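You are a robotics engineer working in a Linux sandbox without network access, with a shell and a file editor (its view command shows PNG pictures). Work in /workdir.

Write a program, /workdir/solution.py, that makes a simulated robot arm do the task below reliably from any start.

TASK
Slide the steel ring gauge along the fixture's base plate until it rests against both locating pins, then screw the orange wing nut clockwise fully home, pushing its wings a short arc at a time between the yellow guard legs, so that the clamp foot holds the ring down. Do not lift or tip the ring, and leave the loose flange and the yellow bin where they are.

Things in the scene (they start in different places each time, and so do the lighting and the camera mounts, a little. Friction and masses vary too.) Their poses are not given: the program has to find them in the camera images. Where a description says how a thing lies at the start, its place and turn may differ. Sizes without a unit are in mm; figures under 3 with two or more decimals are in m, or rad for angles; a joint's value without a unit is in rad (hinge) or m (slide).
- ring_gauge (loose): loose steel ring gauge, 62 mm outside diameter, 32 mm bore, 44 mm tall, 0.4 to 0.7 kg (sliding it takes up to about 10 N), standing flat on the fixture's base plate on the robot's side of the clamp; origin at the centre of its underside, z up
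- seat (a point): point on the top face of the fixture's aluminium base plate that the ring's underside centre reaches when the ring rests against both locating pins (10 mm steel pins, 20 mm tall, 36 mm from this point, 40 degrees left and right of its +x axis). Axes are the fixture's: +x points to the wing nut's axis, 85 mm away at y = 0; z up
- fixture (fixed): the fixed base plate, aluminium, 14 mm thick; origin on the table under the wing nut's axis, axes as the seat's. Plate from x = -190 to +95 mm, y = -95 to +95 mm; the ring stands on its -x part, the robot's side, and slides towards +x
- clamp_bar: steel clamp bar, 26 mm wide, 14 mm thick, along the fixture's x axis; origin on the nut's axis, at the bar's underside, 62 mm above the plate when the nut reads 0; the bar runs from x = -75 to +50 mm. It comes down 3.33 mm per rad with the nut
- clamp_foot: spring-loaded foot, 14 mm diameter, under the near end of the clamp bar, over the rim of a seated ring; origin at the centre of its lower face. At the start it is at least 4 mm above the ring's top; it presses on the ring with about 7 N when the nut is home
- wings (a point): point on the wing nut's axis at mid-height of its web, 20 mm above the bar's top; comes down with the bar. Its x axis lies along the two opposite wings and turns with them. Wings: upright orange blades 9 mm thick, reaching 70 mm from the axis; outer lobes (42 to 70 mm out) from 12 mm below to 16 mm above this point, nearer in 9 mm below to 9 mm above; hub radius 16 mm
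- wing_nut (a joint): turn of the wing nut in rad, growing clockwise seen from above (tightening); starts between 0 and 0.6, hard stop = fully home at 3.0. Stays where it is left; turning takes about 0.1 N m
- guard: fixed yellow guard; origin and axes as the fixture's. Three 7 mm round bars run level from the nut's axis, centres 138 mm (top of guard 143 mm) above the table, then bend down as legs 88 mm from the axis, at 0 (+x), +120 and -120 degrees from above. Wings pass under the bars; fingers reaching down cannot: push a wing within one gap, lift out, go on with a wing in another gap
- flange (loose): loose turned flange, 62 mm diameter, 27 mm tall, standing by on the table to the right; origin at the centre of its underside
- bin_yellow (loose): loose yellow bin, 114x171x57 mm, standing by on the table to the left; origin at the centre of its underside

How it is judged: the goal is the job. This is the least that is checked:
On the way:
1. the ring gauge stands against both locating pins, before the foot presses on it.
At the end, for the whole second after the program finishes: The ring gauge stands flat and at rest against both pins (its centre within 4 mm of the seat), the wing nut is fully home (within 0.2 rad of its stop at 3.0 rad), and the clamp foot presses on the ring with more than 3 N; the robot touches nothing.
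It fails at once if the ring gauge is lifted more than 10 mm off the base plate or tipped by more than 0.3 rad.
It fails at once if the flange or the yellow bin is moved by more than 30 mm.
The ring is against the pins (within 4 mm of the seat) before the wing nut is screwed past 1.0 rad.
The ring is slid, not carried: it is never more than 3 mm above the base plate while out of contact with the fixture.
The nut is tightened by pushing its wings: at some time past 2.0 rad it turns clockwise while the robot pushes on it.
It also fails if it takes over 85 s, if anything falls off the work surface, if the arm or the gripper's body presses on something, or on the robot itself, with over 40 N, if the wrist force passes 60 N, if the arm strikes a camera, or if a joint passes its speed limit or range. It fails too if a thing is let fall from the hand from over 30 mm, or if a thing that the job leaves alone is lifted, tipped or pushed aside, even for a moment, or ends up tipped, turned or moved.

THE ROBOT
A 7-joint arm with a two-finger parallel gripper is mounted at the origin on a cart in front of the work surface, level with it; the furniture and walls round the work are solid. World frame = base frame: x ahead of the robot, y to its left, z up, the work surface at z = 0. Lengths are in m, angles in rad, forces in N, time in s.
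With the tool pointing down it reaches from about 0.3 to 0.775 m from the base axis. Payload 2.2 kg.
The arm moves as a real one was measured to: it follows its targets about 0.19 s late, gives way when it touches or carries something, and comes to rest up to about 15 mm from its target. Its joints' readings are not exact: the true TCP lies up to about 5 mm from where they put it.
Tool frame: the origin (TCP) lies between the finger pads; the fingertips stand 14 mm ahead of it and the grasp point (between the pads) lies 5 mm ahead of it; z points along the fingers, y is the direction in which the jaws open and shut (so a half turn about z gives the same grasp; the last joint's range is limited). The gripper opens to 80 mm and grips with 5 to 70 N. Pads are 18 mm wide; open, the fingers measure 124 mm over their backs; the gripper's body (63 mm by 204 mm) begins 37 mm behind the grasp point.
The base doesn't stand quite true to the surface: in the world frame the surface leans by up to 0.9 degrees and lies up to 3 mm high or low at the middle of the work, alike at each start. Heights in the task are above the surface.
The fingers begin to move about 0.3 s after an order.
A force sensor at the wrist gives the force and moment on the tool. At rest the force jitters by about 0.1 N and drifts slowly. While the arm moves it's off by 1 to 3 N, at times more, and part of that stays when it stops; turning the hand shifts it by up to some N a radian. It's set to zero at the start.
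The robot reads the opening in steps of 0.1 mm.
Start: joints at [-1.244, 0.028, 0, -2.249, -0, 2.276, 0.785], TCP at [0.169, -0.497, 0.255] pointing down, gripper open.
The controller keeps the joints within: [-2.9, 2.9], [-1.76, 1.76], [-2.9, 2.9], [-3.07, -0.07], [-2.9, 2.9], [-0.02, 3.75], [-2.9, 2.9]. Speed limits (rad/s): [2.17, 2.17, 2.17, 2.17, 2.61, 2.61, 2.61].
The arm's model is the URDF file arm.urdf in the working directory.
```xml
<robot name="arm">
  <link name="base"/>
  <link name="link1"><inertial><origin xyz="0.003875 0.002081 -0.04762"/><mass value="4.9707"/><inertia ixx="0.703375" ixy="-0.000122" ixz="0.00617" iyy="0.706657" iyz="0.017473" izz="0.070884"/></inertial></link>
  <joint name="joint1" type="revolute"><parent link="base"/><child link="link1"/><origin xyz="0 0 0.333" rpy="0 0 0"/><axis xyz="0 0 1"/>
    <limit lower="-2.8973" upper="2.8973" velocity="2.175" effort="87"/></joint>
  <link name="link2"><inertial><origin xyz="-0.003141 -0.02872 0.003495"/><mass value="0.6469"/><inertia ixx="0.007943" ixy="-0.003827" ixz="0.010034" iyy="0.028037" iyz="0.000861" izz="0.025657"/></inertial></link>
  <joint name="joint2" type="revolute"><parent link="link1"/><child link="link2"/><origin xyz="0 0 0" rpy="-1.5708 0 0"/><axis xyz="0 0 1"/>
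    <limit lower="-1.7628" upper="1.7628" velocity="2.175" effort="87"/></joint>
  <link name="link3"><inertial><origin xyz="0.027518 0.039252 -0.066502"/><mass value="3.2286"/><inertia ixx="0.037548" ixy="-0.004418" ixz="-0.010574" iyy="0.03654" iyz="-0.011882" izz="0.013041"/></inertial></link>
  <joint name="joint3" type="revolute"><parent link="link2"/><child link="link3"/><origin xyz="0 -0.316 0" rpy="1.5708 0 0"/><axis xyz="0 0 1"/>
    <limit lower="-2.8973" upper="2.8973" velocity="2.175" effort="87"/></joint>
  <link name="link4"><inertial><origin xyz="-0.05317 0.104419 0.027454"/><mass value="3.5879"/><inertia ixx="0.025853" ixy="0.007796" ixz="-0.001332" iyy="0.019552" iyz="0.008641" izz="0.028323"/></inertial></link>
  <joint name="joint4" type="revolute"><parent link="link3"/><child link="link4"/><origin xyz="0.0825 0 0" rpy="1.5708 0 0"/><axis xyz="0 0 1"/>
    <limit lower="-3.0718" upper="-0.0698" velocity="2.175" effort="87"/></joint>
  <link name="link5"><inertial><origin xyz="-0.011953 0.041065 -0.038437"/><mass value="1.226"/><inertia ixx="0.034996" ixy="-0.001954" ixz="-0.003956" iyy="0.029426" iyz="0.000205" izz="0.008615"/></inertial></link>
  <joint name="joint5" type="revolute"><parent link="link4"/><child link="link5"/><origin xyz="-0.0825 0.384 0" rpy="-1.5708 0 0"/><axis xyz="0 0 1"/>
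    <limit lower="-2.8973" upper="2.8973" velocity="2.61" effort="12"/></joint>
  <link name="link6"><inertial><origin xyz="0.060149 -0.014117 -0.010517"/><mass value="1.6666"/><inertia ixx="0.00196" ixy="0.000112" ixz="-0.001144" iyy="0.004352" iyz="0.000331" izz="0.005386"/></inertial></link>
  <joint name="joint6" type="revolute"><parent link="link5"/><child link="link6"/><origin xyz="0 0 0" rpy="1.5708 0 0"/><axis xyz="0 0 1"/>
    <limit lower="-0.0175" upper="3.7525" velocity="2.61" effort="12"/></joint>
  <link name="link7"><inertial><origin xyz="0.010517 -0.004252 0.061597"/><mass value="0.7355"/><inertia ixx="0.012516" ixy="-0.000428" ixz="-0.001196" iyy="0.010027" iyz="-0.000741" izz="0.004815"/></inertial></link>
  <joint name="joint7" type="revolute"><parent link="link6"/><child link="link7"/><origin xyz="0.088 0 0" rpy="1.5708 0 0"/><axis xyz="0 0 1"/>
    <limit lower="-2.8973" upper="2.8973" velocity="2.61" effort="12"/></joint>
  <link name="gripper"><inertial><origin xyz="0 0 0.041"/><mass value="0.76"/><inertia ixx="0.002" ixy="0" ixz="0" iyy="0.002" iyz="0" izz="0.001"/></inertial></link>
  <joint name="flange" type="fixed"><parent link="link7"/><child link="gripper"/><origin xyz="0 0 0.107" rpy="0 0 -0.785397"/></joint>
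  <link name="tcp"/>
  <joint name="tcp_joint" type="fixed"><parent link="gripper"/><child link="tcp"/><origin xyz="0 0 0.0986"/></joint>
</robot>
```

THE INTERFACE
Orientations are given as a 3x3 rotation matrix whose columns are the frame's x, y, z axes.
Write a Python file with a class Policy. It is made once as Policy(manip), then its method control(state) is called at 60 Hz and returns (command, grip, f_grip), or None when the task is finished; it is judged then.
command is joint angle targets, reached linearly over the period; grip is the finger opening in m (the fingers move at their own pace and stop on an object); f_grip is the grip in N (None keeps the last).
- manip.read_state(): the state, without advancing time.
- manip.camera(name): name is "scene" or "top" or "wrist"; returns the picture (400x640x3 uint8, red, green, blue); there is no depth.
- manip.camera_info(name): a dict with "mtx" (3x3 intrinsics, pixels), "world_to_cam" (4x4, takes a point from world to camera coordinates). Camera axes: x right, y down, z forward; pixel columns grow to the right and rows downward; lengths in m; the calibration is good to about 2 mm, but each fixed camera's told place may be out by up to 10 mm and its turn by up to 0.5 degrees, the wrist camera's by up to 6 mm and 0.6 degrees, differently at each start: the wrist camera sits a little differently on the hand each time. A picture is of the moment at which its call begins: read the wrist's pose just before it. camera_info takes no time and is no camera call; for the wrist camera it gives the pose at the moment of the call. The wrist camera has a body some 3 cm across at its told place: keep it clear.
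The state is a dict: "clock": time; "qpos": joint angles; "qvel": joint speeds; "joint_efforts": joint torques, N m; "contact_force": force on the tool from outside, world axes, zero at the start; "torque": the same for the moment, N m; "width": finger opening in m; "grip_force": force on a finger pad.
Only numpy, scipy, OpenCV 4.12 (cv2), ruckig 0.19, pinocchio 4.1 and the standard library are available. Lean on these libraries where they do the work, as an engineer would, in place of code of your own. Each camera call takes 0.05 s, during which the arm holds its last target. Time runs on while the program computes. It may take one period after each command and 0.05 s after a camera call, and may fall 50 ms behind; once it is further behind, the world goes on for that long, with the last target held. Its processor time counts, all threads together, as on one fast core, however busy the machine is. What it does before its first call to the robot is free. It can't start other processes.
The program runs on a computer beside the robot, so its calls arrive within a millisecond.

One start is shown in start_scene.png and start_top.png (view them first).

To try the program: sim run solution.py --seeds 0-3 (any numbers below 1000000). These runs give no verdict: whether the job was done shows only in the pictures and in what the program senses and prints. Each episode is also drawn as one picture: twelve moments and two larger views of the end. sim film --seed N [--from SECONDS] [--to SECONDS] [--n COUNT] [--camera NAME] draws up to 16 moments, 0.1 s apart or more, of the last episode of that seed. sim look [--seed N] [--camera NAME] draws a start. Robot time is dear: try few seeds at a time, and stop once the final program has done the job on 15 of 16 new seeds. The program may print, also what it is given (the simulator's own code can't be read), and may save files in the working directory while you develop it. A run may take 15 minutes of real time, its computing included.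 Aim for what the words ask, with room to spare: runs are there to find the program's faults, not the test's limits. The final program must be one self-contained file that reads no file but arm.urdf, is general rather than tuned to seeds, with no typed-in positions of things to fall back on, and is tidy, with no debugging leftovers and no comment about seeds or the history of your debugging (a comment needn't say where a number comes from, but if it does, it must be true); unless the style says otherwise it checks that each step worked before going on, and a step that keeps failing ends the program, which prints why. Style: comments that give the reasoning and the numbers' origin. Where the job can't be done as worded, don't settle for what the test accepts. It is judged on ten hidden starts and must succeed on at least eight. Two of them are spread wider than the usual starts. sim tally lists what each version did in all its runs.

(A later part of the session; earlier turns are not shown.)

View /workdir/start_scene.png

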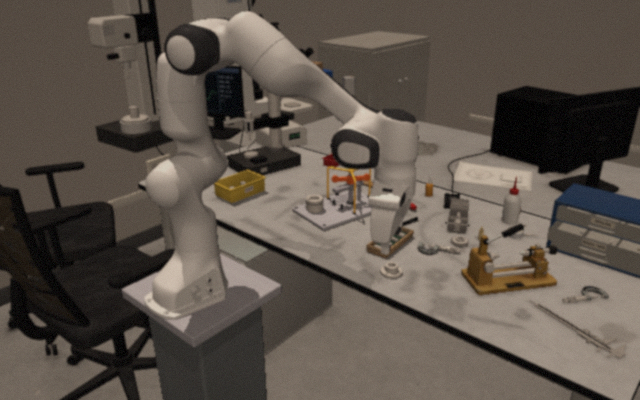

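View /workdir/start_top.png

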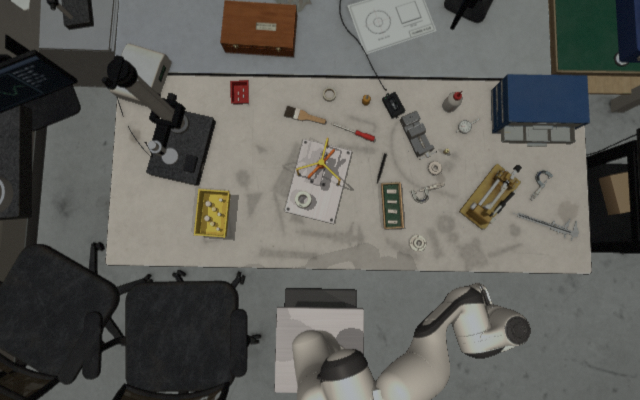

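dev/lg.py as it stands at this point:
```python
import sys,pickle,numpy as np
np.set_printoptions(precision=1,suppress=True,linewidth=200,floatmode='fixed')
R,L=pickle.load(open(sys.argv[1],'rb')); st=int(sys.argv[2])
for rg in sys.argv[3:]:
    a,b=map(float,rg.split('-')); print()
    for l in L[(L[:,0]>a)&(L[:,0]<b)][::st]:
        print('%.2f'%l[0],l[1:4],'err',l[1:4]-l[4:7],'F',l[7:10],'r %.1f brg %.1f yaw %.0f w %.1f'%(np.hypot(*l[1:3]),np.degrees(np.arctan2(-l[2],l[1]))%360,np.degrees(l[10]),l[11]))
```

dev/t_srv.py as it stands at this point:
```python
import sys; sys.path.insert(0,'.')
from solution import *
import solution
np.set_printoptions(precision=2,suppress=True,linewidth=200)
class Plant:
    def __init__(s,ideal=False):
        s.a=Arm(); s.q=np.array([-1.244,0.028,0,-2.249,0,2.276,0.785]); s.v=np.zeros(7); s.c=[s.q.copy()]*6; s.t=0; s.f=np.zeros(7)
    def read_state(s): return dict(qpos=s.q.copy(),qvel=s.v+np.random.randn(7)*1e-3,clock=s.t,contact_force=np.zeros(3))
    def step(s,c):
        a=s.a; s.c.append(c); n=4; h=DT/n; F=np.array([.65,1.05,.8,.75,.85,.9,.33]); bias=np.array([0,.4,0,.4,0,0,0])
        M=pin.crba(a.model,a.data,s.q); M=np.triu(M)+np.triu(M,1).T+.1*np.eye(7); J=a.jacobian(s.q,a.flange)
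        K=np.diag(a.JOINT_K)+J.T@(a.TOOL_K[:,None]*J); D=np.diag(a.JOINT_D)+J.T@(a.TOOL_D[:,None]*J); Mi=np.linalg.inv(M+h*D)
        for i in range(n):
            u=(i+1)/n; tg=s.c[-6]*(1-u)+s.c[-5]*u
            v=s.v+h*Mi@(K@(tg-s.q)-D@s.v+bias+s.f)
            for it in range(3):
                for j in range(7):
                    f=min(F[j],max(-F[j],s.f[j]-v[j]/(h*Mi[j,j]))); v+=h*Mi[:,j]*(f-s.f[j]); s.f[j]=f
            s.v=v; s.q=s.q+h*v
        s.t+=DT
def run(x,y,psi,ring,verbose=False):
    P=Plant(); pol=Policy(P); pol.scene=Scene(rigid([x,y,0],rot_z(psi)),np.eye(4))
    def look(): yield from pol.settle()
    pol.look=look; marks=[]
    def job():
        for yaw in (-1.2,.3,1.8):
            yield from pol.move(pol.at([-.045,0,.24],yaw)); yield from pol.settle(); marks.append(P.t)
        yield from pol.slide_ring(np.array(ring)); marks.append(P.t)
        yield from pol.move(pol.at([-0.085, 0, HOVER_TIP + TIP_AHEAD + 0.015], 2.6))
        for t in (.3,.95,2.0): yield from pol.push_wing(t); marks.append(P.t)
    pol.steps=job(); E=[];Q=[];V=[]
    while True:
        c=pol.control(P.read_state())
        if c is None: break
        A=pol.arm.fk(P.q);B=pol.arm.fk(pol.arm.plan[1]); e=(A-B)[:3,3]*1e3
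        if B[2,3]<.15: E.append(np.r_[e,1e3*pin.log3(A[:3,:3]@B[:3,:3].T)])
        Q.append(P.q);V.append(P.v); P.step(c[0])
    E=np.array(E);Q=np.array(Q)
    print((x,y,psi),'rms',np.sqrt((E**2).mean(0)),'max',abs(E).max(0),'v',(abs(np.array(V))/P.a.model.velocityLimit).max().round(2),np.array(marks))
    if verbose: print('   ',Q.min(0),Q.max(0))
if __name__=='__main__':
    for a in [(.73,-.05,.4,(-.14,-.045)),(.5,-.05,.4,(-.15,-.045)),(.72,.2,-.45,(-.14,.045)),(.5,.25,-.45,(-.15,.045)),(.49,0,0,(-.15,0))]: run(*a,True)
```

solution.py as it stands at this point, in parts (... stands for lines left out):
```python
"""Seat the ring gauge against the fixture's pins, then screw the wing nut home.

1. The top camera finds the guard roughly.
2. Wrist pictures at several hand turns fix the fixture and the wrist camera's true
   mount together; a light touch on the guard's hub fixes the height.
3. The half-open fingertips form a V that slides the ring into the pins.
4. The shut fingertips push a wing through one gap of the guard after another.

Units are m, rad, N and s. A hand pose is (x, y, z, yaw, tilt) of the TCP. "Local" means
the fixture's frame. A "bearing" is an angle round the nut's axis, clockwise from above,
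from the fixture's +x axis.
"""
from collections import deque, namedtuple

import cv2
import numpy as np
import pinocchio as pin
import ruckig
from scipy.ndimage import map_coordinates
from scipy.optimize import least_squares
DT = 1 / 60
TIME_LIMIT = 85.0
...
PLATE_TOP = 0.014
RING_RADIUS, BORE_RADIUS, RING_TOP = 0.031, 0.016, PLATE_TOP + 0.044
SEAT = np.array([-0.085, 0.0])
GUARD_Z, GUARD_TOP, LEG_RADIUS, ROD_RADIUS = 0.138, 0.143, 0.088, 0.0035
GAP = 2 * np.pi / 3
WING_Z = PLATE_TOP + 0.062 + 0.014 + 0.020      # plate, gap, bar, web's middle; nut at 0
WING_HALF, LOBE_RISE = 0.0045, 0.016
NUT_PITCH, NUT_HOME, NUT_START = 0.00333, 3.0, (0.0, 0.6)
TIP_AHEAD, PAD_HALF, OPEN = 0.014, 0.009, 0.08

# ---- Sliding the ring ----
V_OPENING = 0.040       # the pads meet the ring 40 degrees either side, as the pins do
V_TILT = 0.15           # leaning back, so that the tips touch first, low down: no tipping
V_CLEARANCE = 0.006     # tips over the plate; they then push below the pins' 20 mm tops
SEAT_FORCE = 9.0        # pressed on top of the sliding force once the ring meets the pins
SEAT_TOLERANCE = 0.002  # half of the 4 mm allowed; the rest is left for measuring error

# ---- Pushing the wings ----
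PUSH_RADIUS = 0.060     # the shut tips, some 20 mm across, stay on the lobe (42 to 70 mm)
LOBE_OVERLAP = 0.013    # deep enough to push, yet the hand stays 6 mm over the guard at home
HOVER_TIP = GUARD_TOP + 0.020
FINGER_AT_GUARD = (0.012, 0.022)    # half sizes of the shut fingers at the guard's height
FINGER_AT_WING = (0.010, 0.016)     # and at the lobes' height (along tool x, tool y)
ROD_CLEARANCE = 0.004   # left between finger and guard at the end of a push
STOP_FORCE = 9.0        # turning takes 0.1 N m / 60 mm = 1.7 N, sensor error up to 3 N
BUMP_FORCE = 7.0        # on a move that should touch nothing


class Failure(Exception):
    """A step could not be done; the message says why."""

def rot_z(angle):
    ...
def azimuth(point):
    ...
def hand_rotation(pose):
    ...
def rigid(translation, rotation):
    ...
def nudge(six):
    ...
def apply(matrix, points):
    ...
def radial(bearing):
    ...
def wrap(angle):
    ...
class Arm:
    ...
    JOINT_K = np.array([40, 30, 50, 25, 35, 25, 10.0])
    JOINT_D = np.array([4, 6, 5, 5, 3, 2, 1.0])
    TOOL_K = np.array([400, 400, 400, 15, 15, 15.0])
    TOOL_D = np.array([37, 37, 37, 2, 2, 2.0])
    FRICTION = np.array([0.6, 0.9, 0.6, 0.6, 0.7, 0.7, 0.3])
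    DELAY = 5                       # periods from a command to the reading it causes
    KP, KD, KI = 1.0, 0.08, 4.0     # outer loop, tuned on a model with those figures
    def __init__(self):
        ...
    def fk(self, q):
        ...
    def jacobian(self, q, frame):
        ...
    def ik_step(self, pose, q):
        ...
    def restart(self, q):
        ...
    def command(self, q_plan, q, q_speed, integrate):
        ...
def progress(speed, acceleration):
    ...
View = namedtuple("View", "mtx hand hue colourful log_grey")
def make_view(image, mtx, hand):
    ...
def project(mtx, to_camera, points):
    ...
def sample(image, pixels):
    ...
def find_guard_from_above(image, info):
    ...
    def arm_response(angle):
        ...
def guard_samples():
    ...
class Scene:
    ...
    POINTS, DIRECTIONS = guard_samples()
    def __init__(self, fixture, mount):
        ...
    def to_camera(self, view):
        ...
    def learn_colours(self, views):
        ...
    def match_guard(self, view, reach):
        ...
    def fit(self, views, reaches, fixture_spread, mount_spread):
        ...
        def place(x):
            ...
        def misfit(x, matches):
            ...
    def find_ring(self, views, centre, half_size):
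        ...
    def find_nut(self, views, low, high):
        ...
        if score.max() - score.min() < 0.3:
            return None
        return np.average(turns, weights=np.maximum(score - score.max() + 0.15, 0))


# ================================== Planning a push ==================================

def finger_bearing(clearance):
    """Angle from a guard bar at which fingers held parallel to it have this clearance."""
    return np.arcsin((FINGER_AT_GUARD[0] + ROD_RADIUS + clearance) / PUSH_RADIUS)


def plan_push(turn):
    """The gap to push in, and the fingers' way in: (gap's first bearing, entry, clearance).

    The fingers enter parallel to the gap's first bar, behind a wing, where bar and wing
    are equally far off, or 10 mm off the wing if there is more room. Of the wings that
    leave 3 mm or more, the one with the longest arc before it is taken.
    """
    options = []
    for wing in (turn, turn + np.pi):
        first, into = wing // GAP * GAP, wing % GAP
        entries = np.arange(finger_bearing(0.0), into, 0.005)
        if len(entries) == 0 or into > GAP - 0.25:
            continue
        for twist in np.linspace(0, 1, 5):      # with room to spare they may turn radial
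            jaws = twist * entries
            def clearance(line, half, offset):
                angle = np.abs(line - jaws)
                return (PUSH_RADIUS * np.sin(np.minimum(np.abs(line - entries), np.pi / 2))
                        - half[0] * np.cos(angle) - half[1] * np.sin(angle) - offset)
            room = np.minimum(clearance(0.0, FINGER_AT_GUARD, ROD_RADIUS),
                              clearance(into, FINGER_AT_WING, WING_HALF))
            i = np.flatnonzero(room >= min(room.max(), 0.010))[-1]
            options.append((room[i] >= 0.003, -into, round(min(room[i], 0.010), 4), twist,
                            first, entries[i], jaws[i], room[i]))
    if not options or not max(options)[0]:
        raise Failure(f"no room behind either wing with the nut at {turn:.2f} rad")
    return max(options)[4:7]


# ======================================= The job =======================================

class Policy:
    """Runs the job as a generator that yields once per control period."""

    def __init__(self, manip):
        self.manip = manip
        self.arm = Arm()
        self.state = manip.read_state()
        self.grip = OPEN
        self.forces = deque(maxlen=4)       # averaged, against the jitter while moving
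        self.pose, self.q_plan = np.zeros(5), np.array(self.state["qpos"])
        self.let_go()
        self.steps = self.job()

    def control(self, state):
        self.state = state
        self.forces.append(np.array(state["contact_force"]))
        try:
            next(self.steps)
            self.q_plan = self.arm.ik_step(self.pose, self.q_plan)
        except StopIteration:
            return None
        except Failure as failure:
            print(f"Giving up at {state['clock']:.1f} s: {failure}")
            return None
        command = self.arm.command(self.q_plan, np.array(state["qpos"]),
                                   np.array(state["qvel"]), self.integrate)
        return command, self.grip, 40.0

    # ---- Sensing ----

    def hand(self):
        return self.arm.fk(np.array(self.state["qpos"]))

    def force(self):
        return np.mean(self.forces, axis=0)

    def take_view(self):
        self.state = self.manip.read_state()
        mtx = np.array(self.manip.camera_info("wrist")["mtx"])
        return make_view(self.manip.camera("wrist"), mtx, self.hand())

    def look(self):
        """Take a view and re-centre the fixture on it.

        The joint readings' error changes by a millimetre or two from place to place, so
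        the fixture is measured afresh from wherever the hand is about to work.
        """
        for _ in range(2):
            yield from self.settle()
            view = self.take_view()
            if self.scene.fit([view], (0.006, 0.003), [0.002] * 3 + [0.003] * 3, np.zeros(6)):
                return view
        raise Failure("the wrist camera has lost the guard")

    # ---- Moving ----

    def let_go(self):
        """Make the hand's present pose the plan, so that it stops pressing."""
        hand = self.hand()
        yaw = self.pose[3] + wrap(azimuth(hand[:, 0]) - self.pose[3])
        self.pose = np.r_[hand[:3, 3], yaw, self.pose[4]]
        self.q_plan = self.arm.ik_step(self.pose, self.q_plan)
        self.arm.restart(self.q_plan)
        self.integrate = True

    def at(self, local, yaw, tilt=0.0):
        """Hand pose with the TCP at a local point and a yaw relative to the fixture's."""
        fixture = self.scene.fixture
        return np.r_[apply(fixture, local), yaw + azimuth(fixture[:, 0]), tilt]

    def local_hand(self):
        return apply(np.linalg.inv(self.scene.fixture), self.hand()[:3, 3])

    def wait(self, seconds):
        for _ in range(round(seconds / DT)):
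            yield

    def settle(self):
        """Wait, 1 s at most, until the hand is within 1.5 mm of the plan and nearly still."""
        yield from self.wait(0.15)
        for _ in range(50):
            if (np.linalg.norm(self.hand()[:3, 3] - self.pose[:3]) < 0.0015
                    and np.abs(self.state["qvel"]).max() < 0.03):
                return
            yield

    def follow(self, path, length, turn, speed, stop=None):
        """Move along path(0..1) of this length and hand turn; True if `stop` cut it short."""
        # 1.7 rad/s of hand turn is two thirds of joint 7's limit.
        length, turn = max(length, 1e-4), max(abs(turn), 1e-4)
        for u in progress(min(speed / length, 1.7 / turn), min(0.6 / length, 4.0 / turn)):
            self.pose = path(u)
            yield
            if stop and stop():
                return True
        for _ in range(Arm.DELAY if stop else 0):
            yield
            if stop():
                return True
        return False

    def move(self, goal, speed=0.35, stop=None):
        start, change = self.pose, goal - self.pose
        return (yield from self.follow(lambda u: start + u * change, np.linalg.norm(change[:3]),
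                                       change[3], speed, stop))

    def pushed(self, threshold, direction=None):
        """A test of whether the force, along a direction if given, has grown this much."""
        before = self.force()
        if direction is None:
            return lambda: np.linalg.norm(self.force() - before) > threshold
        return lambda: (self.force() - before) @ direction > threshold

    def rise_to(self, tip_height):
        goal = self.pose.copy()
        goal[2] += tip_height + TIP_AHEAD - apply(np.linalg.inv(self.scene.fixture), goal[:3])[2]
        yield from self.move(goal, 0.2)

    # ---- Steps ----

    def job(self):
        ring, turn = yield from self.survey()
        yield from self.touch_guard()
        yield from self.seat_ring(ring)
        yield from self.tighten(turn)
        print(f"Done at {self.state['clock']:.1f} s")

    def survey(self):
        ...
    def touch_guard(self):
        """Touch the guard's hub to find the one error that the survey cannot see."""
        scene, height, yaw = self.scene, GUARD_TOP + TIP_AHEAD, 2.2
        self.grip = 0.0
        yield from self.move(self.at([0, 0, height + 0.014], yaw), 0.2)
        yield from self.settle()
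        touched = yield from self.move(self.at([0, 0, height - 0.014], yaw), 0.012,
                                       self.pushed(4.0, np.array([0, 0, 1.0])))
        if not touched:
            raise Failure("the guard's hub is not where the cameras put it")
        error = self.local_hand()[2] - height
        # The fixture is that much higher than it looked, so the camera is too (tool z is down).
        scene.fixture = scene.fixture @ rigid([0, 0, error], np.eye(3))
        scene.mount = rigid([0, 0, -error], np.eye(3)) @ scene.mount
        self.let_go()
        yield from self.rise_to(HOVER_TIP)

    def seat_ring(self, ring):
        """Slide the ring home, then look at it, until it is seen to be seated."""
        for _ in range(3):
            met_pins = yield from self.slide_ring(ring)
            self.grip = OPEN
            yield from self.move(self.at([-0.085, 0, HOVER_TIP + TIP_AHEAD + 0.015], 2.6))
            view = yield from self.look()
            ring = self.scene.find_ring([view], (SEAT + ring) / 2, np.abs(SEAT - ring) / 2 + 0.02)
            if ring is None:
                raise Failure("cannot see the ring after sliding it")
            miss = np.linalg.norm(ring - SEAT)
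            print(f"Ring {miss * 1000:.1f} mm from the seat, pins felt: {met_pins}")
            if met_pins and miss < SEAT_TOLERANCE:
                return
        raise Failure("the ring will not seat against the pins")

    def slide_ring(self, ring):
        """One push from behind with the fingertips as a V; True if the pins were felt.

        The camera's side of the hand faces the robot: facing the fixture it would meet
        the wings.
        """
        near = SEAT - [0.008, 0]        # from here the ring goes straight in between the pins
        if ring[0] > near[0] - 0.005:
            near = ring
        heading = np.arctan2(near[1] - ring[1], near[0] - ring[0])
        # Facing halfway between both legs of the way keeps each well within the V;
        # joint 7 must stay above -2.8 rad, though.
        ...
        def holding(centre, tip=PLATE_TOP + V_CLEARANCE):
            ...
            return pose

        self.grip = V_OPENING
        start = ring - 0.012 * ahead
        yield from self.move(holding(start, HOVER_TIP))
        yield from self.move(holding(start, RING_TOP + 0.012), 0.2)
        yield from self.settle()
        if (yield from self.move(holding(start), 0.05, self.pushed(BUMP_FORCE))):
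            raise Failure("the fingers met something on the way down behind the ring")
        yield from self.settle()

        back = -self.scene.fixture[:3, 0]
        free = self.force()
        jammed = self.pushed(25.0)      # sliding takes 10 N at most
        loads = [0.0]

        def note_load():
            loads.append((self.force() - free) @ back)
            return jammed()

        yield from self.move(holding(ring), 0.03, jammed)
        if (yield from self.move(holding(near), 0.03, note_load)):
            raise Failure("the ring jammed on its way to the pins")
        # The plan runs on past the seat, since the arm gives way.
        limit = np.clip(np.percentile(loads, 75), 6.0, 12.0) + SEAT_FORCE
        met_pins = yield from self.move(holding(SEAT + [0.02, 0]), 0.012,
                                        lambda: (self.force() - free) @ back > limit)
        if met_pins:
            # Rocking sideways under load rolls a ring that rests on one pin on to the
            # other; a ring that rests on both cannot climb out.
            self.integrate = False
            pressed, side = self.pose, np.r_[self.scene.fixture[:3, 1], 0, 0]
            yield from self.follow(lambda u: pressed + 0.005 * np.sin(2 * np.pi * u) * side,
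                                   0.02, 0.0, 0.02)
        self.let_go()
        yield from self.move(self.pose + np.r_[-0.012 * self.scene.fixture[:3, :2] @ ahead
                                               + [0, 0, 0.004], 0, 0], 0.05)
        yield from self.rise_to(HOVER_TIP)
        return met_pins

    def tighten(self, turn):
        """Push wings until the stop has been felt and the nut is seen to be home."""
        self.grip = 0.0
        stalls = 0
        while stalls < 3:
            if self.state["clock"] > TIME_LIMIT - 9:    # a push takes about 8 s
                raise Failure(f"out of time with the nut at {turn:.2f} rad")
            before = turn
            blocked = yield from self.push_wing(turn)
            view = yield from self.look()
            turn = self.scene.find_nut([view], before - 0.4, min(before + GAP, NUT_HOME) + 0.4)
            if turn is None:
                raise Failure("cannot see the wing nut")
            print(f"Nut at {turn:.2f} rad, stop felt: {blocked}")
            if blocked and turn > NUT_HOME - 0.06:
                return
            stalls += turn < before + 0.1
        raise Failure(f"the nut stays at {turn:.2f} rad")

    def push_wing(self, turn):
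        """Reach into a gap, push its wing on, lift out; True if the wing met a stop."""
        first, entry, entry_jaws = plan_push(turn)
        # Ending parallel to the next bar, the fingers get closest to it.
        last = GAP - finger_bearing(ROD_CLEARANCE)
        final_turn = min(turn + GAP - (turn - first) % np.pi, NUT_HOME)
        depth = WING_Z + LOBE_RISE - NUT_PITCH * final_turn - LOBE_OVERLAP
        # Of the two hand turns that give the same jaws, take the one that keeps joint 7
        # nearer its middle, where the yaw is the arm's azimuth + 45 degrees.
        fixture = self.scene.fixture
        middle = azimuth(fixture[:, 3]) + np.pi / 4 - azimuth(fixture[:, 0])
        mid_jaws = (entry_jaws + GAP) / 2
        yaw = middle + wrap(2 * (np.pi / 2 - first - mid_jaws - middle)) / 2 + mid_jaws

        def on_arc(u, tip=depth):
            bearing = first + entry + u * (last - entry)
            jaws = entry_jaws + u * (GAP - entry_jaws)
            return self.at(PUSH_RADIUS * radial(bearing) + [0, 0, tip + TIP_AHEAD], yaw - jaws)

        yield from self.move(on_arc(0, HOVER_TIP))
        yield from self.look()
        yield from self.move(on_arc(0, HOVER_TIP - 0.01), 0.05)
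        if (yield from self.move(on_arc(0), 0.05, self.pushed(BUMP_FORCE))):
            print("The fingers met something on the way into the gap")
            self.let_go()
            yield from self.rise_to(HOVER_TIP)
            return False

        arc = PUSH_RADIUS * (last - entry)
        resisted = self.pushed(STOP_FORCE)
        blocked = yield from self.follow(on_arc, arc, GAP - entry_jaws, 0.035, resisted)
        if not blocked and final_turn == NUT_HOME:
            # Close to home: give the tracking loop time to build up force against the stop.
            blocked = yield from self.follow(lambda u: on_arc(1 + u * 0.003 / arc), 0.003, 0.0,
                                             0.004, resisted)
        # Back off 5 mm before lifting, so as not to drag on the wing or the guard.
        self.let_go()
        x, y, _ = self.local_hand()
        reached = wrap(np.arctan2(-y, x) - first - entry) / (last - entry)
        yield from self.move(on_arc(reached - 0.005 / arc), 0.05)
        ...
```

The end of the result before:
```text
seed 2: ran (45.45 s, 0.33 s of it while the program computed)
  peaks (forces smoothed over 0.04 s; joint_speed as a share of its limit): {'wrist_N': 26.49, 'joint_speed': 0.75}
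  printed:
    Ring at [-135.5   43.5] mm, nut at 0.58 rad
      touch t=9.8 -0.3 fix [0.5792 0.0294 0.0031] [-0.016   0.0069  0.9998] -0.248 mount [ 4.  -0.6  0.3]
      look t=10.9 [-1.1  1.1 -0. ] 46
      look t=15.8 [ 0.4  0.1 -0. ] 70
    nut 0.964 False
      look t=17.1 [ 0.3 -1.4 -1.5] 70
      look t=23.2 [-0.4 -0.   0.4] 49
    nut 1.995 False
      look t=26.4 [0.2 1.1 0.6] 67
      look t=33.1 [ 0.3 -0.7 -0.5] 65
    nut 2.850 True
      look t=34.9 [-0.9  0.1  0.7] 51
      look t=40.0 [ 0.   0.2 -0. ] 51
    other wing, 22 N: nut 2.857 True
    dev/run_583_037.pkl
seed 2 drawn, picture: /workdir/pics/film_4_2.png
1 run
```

```bash
cd /workdir; python3 dev/lg.py dev/run_583_037.pkl 6 35.5-39; python3 -c "
import pickle,cv2,numpy as np
R,L=pickle.load(open('dev/run_583_037.pkl','rb'))
cv2.imwrite('m.png',cv2.convertScaleAbs(cv2.resize(np.vstack([r['im'][...,::-1] for r in R[-2:]]),None,fx=1.8,fy=1.8,interpolation=cv2.INTER_CUBIC),alpha=1.4))"
```

View /workdir/m.png

```text

35.52 [-44.1 -39.7 165.9] err [ 0.5  0.4 -0.9] F [-0.9 -0.4 -0.0] r 59.3 brg 138.0 yaw 136 w 0.5
35.62 [-44.1 -39.7 164.6] err [0.5 0.4 0.2] F [-0.6  0.2  0.2] r 59.4 brg 138.0 yaw 136 w 0.5
35.72 [-43.5 -39.7 160.6] err [1.1 0.5 1.0] F [-0.5 -0.2 -0.2] r 58.9 brg 137.6 yaw 136 w 0.5
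35.82 [-43.4 -39.7 155.2] err [1.2 0.4 0.6] F [-0.2 -0.2  0.4] r 58.8 brg 137.5 yaw 136 w 0.5
35.92 [-43.4 -39.7 149.6] err [1.2 0.4 0.1] F [-0.5  0.1 -0.2] r 58.8 brg 137.5 yaw 136 w 0.5
36.02 [-43.6 -39.7 144.5] err [ 1.0  0.4 -0.1] F [-0.6  0.0  0.3] r 58.9 brg 137.6 yaw 136 w 0.5
36.12 [-43.6 -39.7 139.7] err [1.0 0.4 0.1] F [-1.1  0.3 -0.1] r 59.0 brg 137.6 yaw 136 w 0.5
36.22 [-43.6 -39.8 134.8] err [1.0 0.4 0.3] F [-0.3 -0.1 -0.1] r 59.0 brg 137.6 yaw 136 w 0.5
36.32 [-43.7 -39.8 129.8] err [0.9 0.4 0.3] F [-0.9  0.3  0.4] r 59.1 brg 137.7 yaw 136 w 0.5
36.42 [-43.7 -39.8 124.7] err [0.9 0.4 0.2] F [-0.8 -0.4 -0.4] r 59.1 brg 137.7 yaw 136 w 0.5
36.52 [-43.8 -39.8 119.8] err [0.7 0.3 0.0] F [-0.6 -0.2 -0.5] r 59.2 brg 137.8 yaw 136 w 0.5
36.62 [-43.9 -39.8 116.8] err [ 0.7  0.4 -0.5] F [-0.8 -0.5 -0.6] r 59.2 brg 137.8 yaw 136 w 0.5
36.72 [-44.0 -39.8 116.4] err [ 0.5  0.3 -0.6] F [-0.5 -0.3 -0.0] r 59.4 brg 137.9 yaw 136 w 0.5
36.82 [-44.1 -39.9 116.4] err [ 0.4  0.3 -0.6] F [-0.4 -0.2  0.0] r 59.5 brg 137.9 yaw 135 w 0.5
36.92 [-44.6 -39.6 116.2] err [ 0.3  0.2 -0.9] F [-0.4 -0.4  0.1] r 59.7 brg 138.4 yaw 134 w 0.5
37.02 [-46.3 -39.0 115.9] err [-0.4 -0.4 -1.1] F [-0.6 -0.1  0.3] r 60.6 brg 139.9 yaw 130 w 0.5
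37.12 [-48.1 -37.5 116.5] err [-0.3 -1.3 -0.5] F [0.2 0.0 0.1] r 61.0 brg 142.1 yaw 125 w 0.5
37.22 [-50.4 -34.6 117.2] err [-0.5 -1.2  0.1] F [-0.9 -0.4 -1.1] r 61.1 brg 145.5 yaw 120 w 0.5
37.32 [-51.9 -33.8 117.0] err [-0.2 -3.3  0.0] F [-0.5 -2.6  0.7] r 61.9 brg 147.0 yaw 115 w 0.5
37.42 [-53.4 -32.7 117.1] err [-0.0 -5.3  0.1] F [-0.9 -8.1  0.9] r 62.6 brg 148.5 yaw 110 w 0.5
37.52 [-54.7 -31.9 117.1] err [ 0.2 -7.7  0.1] F [ -1.7 -10.6   2.6] r 63.3 brg 149.8 yaw 105 w 0.5
37.62 [-56.0 -30.9 117.2] err [ 0.2 -9.9  0.2] F [ -2.2 -13.9   4.0] r 64.0 brg 151.1 yaw 101 w 0.5
37.72 [-57.2 -29.8 117.3] err [  0.1 -12.1   0.2] F [ -4.9 -18.9   5.2] r 64.5 brg 152.5 yaw 96 w 0.4
37.82 [-58.4 -28.6 117.3] err [-0.2  0.2  0.0] F [ -6.2 -23.4   7.8] r 65.0 brg 153.9 yaw 95 w 0.4
37.92 [-58.6 -30.1 117.4] err [-0.5 -1.4  0.1] F [-0.9 -2.8  0.6] r 65.9 brg 152.8 yaw 96 w 0.5
38.02 [-57.2 -32.7 117.7] err [ 0.8 -3.8  0.4] F [-0.1 -0.8  0.2] r 65.8 brg 150.3 yaw 98 w 0.5
38.12 [-56.9 -30.7 117.8] err [ 0.3 -1.6  0.5] F [-0.2 -5.6 -0.1] r 64.7 brg 151.7 yaw 103 w 0.5
38.22 [-55.3 -32.3 117.7] err [ 0.6 -2.8  0.5] F [-0.8 -0.9  0.5] r 64.0 brg 149.7 yaw 108 w 0.5
38.32 [-53.9 -32.2 117.5] err [ 0.4 -2.2  0.4] F [-1.5 -5.5  2.4] r 62.8 brg 149.1 yaw 114 w 0.5
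38.42 [-52.3 -33.0 117.5] err [ 0.6 -2.5  0.4] F [-0.3 -4.9  1.2] r 61.8 brg 147.8 yaw 118 w 0.5
38.52 [-51.3 -33.3 117.5] err [ 0.6 -2.4  0.4] F [-0.4 -4.4  0.5] r 61.1 brg 147.0 yaw 120 w 0.5
38.62 [-50.9 -33.3 117.4] err [ 0.6 -2.4  0.4] F [ 0.5 -5.2  0.8] r 60.8 brg 146.8 yaw 120 w 0.5
38.72 [-50.9 -33.3 117.4] err [ 0.5 -2.3  0.4] F [ 0.5 -5.2  0.7] r 60.8 brg 146.8 yaw 120 w 0.5
38.82 [-50.8 -33.3 117.5] err [ 0.5 -2.3 -0.1] F [ 0.3 -4.9 -0.4] r 60.8 brg 146.8 yaw 120 w 0.5
38.92 [-50.5 -33.2 118.5] err [ 0.7 -2.2 -3.3] F [-0.0 -4.8 -4.7] r 60.5 brg 146.7 yaw 120 w 0.5
```

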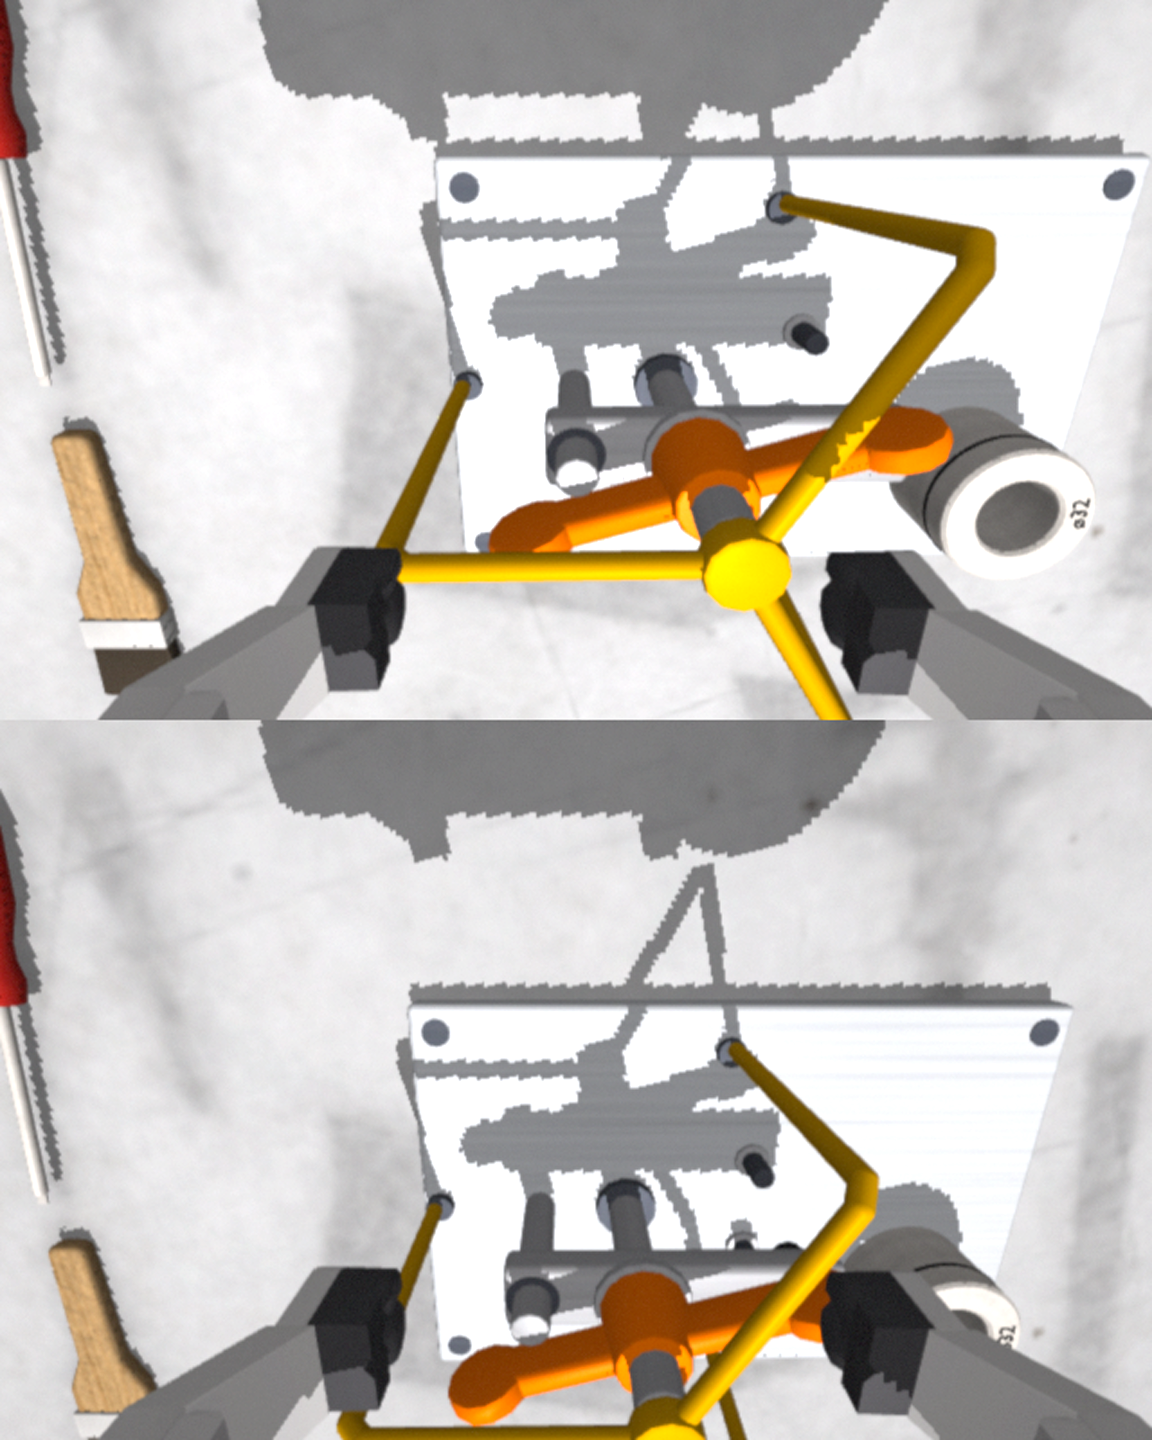

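```bash
cd /workdir; cat > dev/v3.py <<'E'
import sys,pickle; sys.path.insert(0,'.')
from solution import *
R,L=pickle.load(open('dev/run_583_037.pkl','rb'))
I=[]
for i in (-1,-2,-3,-4,-5,5):
    r=R[i]; S=Scene(r['F'],r['M']); S.hue_split=r['split']; v=make_view(r['im'],r['mtx'],r['hand'])
    S.fit([v],(.006,.003),[.002]*3+[.003]*3,np.zeros(6)); T=S.to_camera(v); th=S.find_nut([v],.2,3.2); print(th)
    c=project(r['mtx'],T,np.array([.038,0.005,.095])); k=5
    A=np.array([[k,0,300-k*c[0]],[0,k,300-k*c[1]]])
    im=cv2.convertScaleAbs(cv2.warpAffine(r['im'][...,::-1],A,(600,600),flags=cv2.INTER_CUBIC),alpha=1.4)
    def dots(P,col):
        for p in project(r['mtx'],T,P): cv2.circle(im,tuple((A@[*p,1]).astype(int)),2,col,-1)
    an=np.linspace(0,6.28,24)
    dots(np.c_[.038+.006*np.cos(an),.006*np.sin(an),.097+0*an],(0,0,255))
    for f in (-.0045,.0045):
      for z,col in((-.009,(255,0,0)),(.009,(0,160,0))):
        x=-np.linspace(.016,.042,12); dots(np.c_[x,f+0*x,z+WING_Z-NUT_PITCH*th+0*x]@rot_z(-th).T,col)
      dots(np.c_[-.056+.014*np.cos(an),0*an+f,WING_Z+.002-NUT_PITCH*th+.014*np.sin(an)]@rot_z(-th).T,(0,0,0))
    I.append(im)
cv2.imwrite('m.png',np.vstack([np.hstack(I[:3]),np.hstack(I[3:])]))
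E
python3 dev/v3.py
```

View /workdir/m.png

```text
2.8292295972691823
2.86062771970162
2.8569468565796092
2.8530018021841825
2.8497532513023747
0.9575656275925453
```

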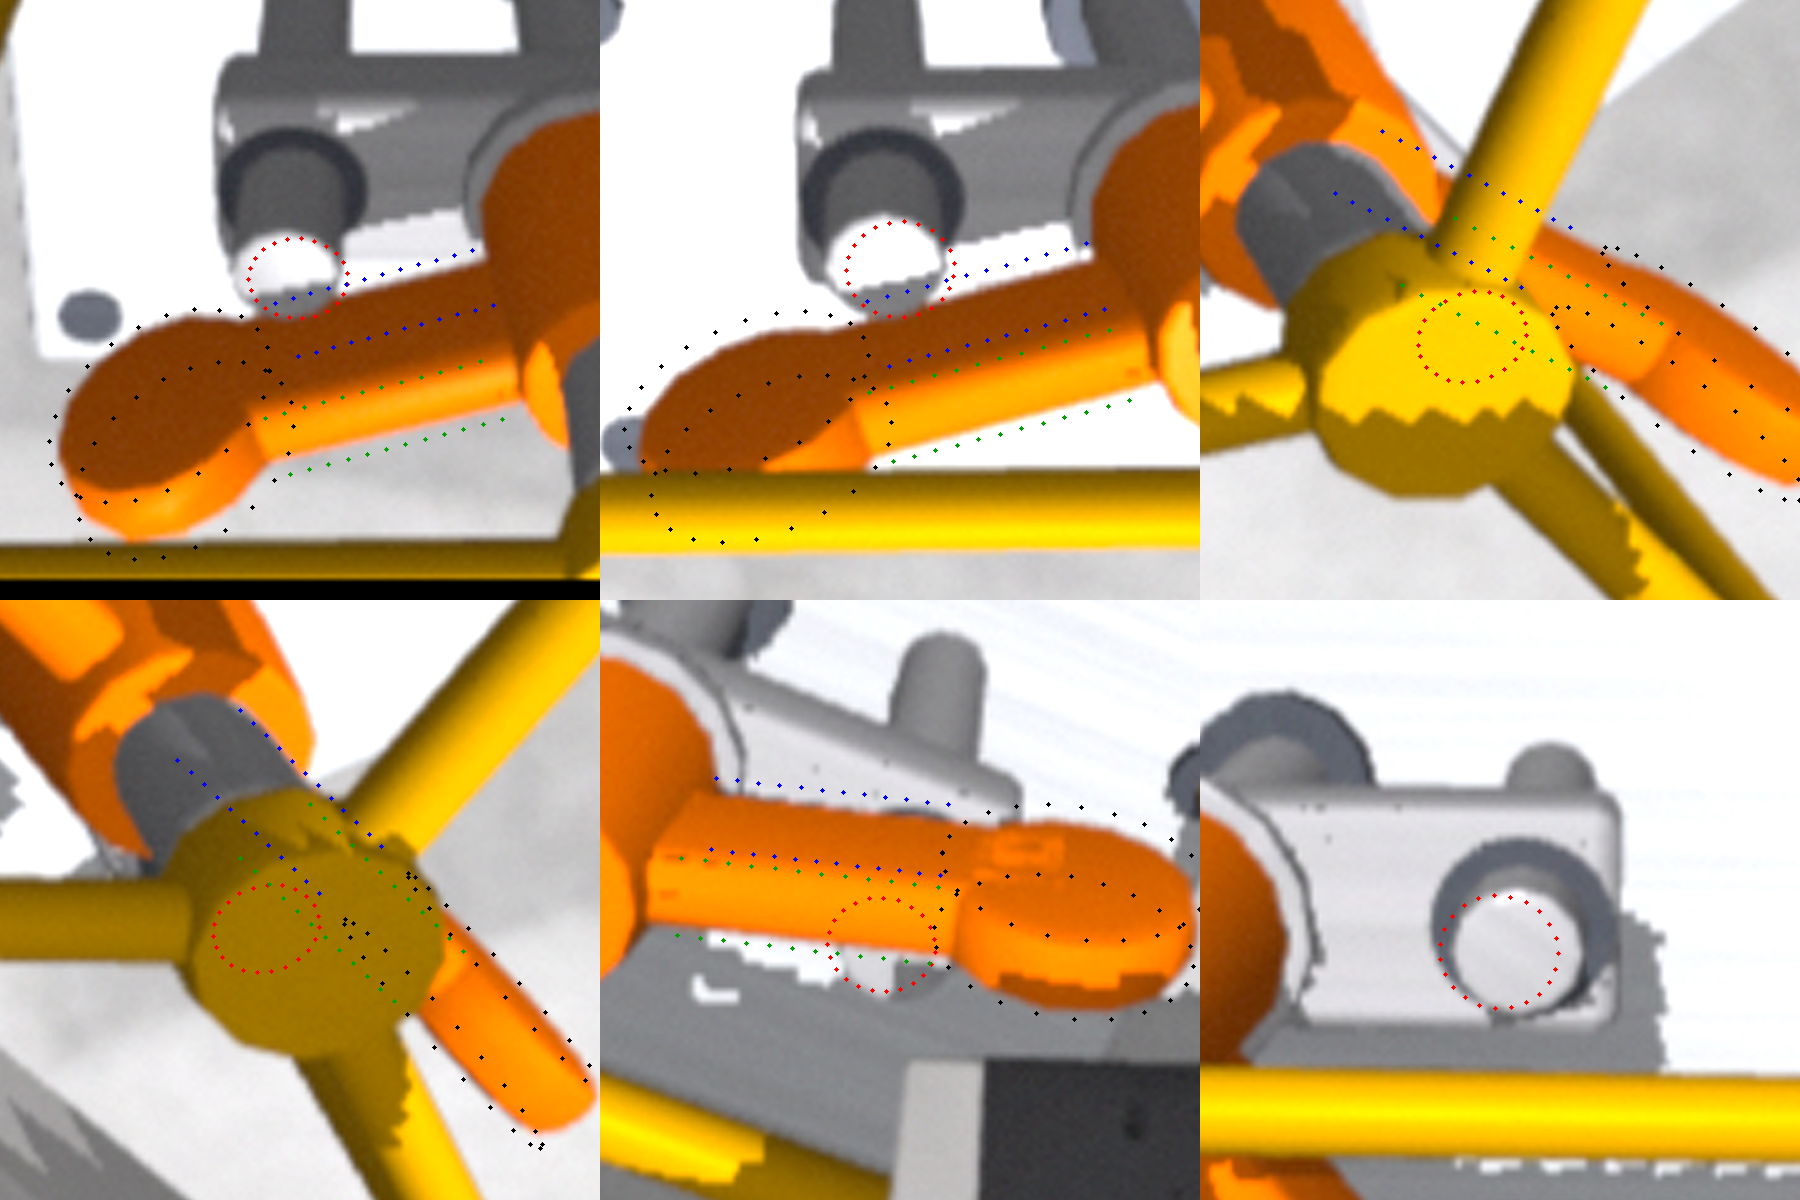

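```bash
cd /workdir; python3 - <<'E'
s=open('solution.py').read()
def rep(a,b):
    global s
    assert s.count(a)==1,a
    s=s.replace(a,b)
def between(a,b,new):
    global s
    i=s.index(a); j=s.index(b,i) if b else len(s); s=s[:i]+new+s[j:]
rep('''4. The shut fingertips push a wing through one gap of the guard after another.
''','''4. The shut fingertips push a wing through one gap of the guard after another, until the
   nut will go no further.

The nut cannot reach its stop at 3.0 rad: at 2.85 rad a wing meets the post that guides the
clamp bar's far end. The program aims at 3.0, presses up to whatever stops the nut, and
prints how far short that is.
''')
rep('''# ---- Sliding the ring ----''','''# The guide post is not in the description. Measured in wrist pictures, it is 7 mm in radius,
# 40 mm from the axis along +x, and its top is 5 mm above the lowered wings' under edge.
NUT_AT_POST = np.pi - np.arcsin((0.007 + WING_HALF) / 0.040)
NUT_TOLERANCE = 0.04    # pictures of a standing nut agree to about 0.02 rad

# ---- Sliding the ring ----''')
rep("V_CLEARANCE = 0.006     # tips over the plate; they then push below the pins' 20 mm tops",
    "V_CLEARANCE = 0.008     # tips over the plate: they push below the pins' 20 mm tops, and\n                        # the hand's body passes over the 57 mm bin if that stands close")
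between("def plan_push","# ======================================= The job",'''def finger_clearance(bearings, jaws, line, half_sizes):
    """Distance from a line through the axis to fingers at `bearings`, jaws along `jaws`."""
    skew = np.abs(line - jaws)
    return (PUSH_RADIUS * np.sin(np.minimum(np.abs(line - bearings), np.pi / 2))
            - half_sizes[0] * np.abs(np.cos(skew)) - half_sizes[1] * np.sin(skew))


def plan_push(turn):
    """Choose the wing that can be pushed furthest, and the fingers' way in behind it.

    The fingers enter 10 mm behind the wing, or midway between bar and wing where there is
    less room, turned anywhere between parallel to that bar and radial. Entering takes
    about 44 degrees of a gap and a push ends 6 degrees before the next bar, so each push
    brings the other wing some 54 degrees into its gap, ready for the next.
    """
    options = []
    for wing in (turn, turn + np.pi):
        gap, into = wing // GAP * GAP, wing % GAP
        gain = min(GAP - WING_LAG - into, max(NUT_HOME - turn, 0.01))
        entries = np.arange(0.0, into + 0.005, 0.005)
        for twist in np.linspace(0, 1, 5):
            jaws = twist * entries
            room = np.minimum(finger_clearance(entries, jaws, 0.0, FINGER_AT_GUARD) - ROD_RADIUS,
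                              finger_clearance(entries, jaws, into, FINGER_AT_WING) - WING_HALF)
            room = np.minimum(room, 0.010)
            i = np.flatnonzero(room == room.max())[-1]
            if gain > 0 and room[i] >= 0.003:
                options.append(Push(gain, room[i], jaws[i], entries[i], gap))
    if not options:
        raise Failure(f"no room behind either wing with the nut at {turn:.2f} rad")
    return max(options)


''')
between("def finger_bearing","def finger_clearance",'''# The turn it gains, the room on the way in, the bearings there of the jaws and the fingers
# counted from the gap's first bar, and that bar's bearing. In order of preference.
Push = namedtuple("Push", "gain room jaws entry gap")


''')
rep('''ROD_CLEARANCE = 0.004   # left between finger and guard at the end of a push
''','''# A push ends with the fingers parallel to the next bar and 4 mm off it: this angle before it.
FINGER_LAG = np.arcsin((FINGER_AT_GUARD[0] + ROD_RADIUS + 0.004) / PUSH_RADIUS)
WING_LAG = 0.11         # the wing, ahead of the fingers, is then about this angle before it
''')
between("    def seat_ring","    def slide_ring",'''    def seat_ring(self, ring):
        """Slide the ring home, then look at it, until it is both felt and seen to be seated."""
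        yield from self.look_over_plate()
        for _ in range(3):
            met_pins = yield from self.slide_ring(ring)
            view = yield from self.look_over_plate()
            # It lies somewhere between where it was and the seat.
            ring = self.scene.find_ring([view], (SEAT + ring) / 2, np.abs(SEAT - ring) / 2 + 0.02)
            if ring is None:
                raise Failure("cannot see the ring after sliding it")
            miss = np.linalg.norm(ring - SEAT)
            print(f"Ring {miss * 1000:.1f} mm from the seat, pins felt: {met_pins}")
            if met_pins and miss < SEAT_TOLERANCE:
                return
        raise Failure("the ring will not seat against the pins")

    def look_over_plate(self):
        """Look from where the guard, the seat and the plate's near part are all in view."""
        self.grip = OPEN
        yield from self.move(self.at([-0.075, 0, 0.2], 2.1))
        return (yield from self.look())

''')
between('''        if (yield from self.move(holding(start), 0.05''','''    def tighten''','''        if (yield from self.move(holding(start), 0.05, self.pushed(BUMP_FORCE))):
            print("The fingers met something on the way down behind the ring")
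            yield from self.withdraw(np.zeros(3))
            return False
        yield from self.settle()

        forward, side = fixture[:3, 0], np.r_[fixture[:3, 1], 0, 0]
        free = self.force()
        jammed = self.pushed(25.0)      # sliding takes 10 N at most
        loads = []

        def load():
            return (free - self.force()) @ forward

        def note_load():
            loads.append(load())
            return jammed()

        met_pins = False
        if not ((yield from self.move(holding(ring), 0.03, jammed))
                or (yield from self.move(holding(near), 0.03, note_load))):
            limit = np.clip(np.percentile(loads, 75), 6.0, 12.0) + SEAT_FORCE
            # The plan runs on past the seat, since the arm gives way.
            met_pins = yield from self.move(holding(SEAT + [0.025, 0]), 0.012,
                                            lambda: load() > limit)
        if met_pins:
            # Rocking sideways under load rolls a ring that rests on one pin on to the
            # other; a ring that rests on both cannot climb out.
            self.integrate = False
            pressed = self.pose
            yield from self.follow(lambda u: pressed + 0.005 * np.sin(2 * np.pi * u) * side,
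                                   0.02, 0.0, 0.02)
        yield from self.withdraw([*(-0.012 * ahead), 0.002])
        return met_pins

''')
between("    def tighten",None,'''    def tighten(self, turn):
        """Push wings until the nut is at its stop, or twice pressed against the guide post."""
        self.grip = 0.0
        stalls = at_post = 0
        while stalls < 3:
            if self.state["clock"] > TIME_LIMIT - 10:   # a push takes up to 10 s
                raise Failure(f"out of time with the nut at {turn:.2f} rad")
            before = turn
            blocked = yield from self.push_wing(turn)
            view = yield from self.look()
            turn = self.scene.find_nut([view], before - 0.4, min(before + GAP, NUT_HOME) + 0.4)
            if turn is None:
                raise Failure("cannot see the wing nut")
            print(f"Nut at {turn:.2f} rad, stop felt: {blocked}")
            if blocked and turn > NUT_HOME - NUT_TOLERANCE:
                print("The nut is fully home")
                return
            at_post += blocked and abs(turn - NUT_AT_POST) < NUT_TOLERANCE
            if at_post == 2:
                print(f"The nut goes no further but is NOT fully home: a wing is against the "
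                      f"clamp's guide post, {NUT_HOME - turn:.2f} rad short of the stop")
                return
            stalls += turn < before + 0.1
        raise Failure(f"the nut stays at {turn:.2f} rad")

    def push_wing(self, turn):
        """Reach into a gap, push its wing on, lift out; True if the wing met a stop."""
        push = plan_push(turn)
        sweep, twist = GAP - FINGER_LAG - push.entry, GAP - push.jaws
        depth = WING_Z + LOBE_RISE - NUT_PITCH * (turn + push.gain) - LOBE_OVERLAP
        # Two hand turns give the same jaws: take the one that, halfway through the push,
        # has joint 7 nearer zero.
        fixture = self.scene.fixture
        neutral = azimuth(fixture[:, 3]) + np.pi / 4 - azimuth(fixture[:, 0])
        halfway = np.pi / 2 - (push.gap + push.jaws + twist / 2)
        halfway = neutral + wrap(2 * (halfway - neutral)) / 2

        def on_arc(u, tip=depth):
            point = PUSH_RADIUS * radial(push.gap + push.entry + u * sweep)
            return self.at(point + [0, 0, tip + TIP_AHEAD], halfway + (0.5 - u) * twist)

        yield from self.move(on_arc(0, HOVER_TIP))
        yield from self.look()
        yield from self.move(on_arc(0, HOVER_TIP - 0.01), 0.05)
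        if (yield from self.move(on_arc(0), 0.05, self.pushed(BUMP_FORCE))):
            print("The fingers met something on the way into the gap")
            yield from self.withdraw(np.zeros(3))
            return False
        blocked = yield from self.follow(on_arc, PUSH_RADIUS * sweep, twist, 0.035,
                                         self.pushed(STOP_FORCE))
        bearing = -azimuth(self.local_hand())
        yield from self.withdraw(0.005 * radial(bearing - np.pi / 2))
        return blocked
''')
between("    def rise_to","    # ---- Steps",'''    def withdraw(self, away):
        """Stop pressing, step away by a local offset so as not to drag, and lift clear."""
        self.let_go()
        fixture = self.scene.fixture
        yield from self.move(self.pose + np.r_[fixture[:3, :3] @ away, 0, 0], 0.05)
        rise = HOVER_TIP + TIP_AHEAD - apply(np.linalg.inv(fixture), self.pose[:3])[2]
        yield from self.move(self.pose + np.r_[rise * fixture[:3, 2], 0, 0], 0.2)

''')
rep('''        self.let_go()
        yield from self.rise_to(HOVER_TIP)

    def seat''','''        yield from self.withdraw(np.zeros(3))

    def seat''')
rep('print(f"Done at','print(f"Finished at')
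open('solution.py','w').write(s)
E
python3 -c "
from solution import *
print(NUT_AT_POST)
for t in np.r_[np.arange(-.05,3.06,.15),.96,1.99,2.83,2.87]:
    p=plan_push(t); print('%.2f gain %.2f room %.1f'%(t,p.gain,p.room*1e3),np.degrees(p[2:]).round())
for t in np.arange(-.1,3.1,.005): plan_push(t)
"; sed -i 's/,(.49,0,0,(-.15,0))/,(.51,0,0,(-.15,0))/; s/(.3,.95,2.0)/(.05,.95,2.0,2.85)/' dev/t_srv.py; python3 dev/t_srv.py
```

```text
2.8499770431967058
-0.05 gain 0.99 room 9.1 [  0.  24. 120.]
0.10 gain 0.84 room 10.0 [ 16.  32. 120.]
0.25 gain 0.69 room 10.0 [ 43.  43. 120.]
0.40 gain 0.54 room 10.0 [ 51.  51. 120.]
0.55 gain 0.39 room 10.0 [ 60.  60. 120.]
0.70 gain 0.24 room 10.0 [ 68.  68. 120.]
0.85 gain 1.13 room 5.4 [ 0. 20.  0.]
1.00 gain 0.98 room 9.2 [ 0. 24.  0.]
1.15 gain 0.83 room 10.0 [16. 32.  0.]
1.30 gain 0.68 room 10.0 [43. 43.  0.]
1.45 gain 0.53 room 10.0 [51. 51.  0.]
1.60 gain 0.38 room 10.0 [60. 60.  0.]
1.75 gain 0.23 room 10.0 [68. 68.  0.]
1.90 gain 1.10 room 5.4 [  0.  20. 240.]
2.05 gain 0.95 room 9.2 [  0.  24. 240.]
2.20 gain 0.80 room 10.0 [ 16.  32. 240.]
2.35 gain 0.65 room 10.0 [ 43.  43. 240.]
2.50 gain 0.50 room 10.0 [ 52.  52. 240.]
2.65 gain 0.35 room 10.0 [ 60.  60. 240.]
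2.80 gain 0.20 room 10.0 [ 69.  69. 240.]
2.95 gain 0.05 room 10.0 [ 77.  77. 240.]
0.96 gain 1.02 room 8.1 [ 0. 23.  0.]
1.99 gain 1.01 room 7.7 [  0.  23. 240.]
2.83 gain 0.17 room 10.0 [ 70.  70. 240.]
2.87 gain 0.13 room 10.0 [ 73.  73. 240.]
(0.73, -0.05, 0.4) rms [0.49 0.35 0.37 0.22 1.16 2.56] max [ 1.85  1.86  1.68  1.23  5.32 13.72] v 0.79 [ 2.83  4.47  6.1  17.63 24.75 31.88 39.05 44.73]
    [-1.24 -0.06 -0.   -2.37 -0.    1.89 -2.79] [ 0.01  1.1   0.   -0.85  0.    2.88  1.95]
(0.5, -0.05, 0.4) rms [0.6  0.35 0.47 0.24 1.29 2.53] max [ 2.49  1.66  1.84  1.54  5.04 16.3 ] v 0.79 [ 2.38  4.05  5.68 17.45 24.47 31.62 38.78 44.47]
    [-1.24 -0.31 -0.   -2.93 -0.    2.28 -2.76] [ 0.02  0.37  0.   -2.17  0.    3.3   1.95]
(0.72, 0.2, -0.45) rms [0.44 0.42 0.48 0.74 1.68 2.49] max [ 1.57  1.68  3.09  3.    6.01 10.38] v 0.78 [ 3.42  5.05  6.68 18.18 25.18 32.33 41.35 47.4 ]
    [-1.24 -0.25 -0.   -2.58 -0.    1.71 -2.1 ] [ 0.52  1.32  0.   -0.46  0.    2.72  2.75]
(0.5, 0.25, -0.45) rms [0.55 0.44 0.47 0.83 1.45 2.45] max [ 2.51  1.67  1.73  3.45  7.77 10.15] v 0.82 [ 3.25  4.88  6.52 18.3  25.32 32.47 41.48 47.17]
    [-1.24 -0.56 -0.   -2.85 -0.    2.28 -1.9 ] [ 0.83  0.51  0.   -1.95  0.    3.05  2.86]
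(0.51, 0, 0) rms [0.55 0.31 0.49 0.1  1.43 2.37] max [1.9  1.53 1.86 0.53 6.14 9.84] v 0.76 [ 2.57  4.2   5.83 17.25 24.55 31.7  38.87 46.33]
    [-1.24 -0.45 -0.   -3.02 -0.    2.28 -2.36] [ 0.12  0.39  0.   -2.16  0.    3.22  2.4 ]
```

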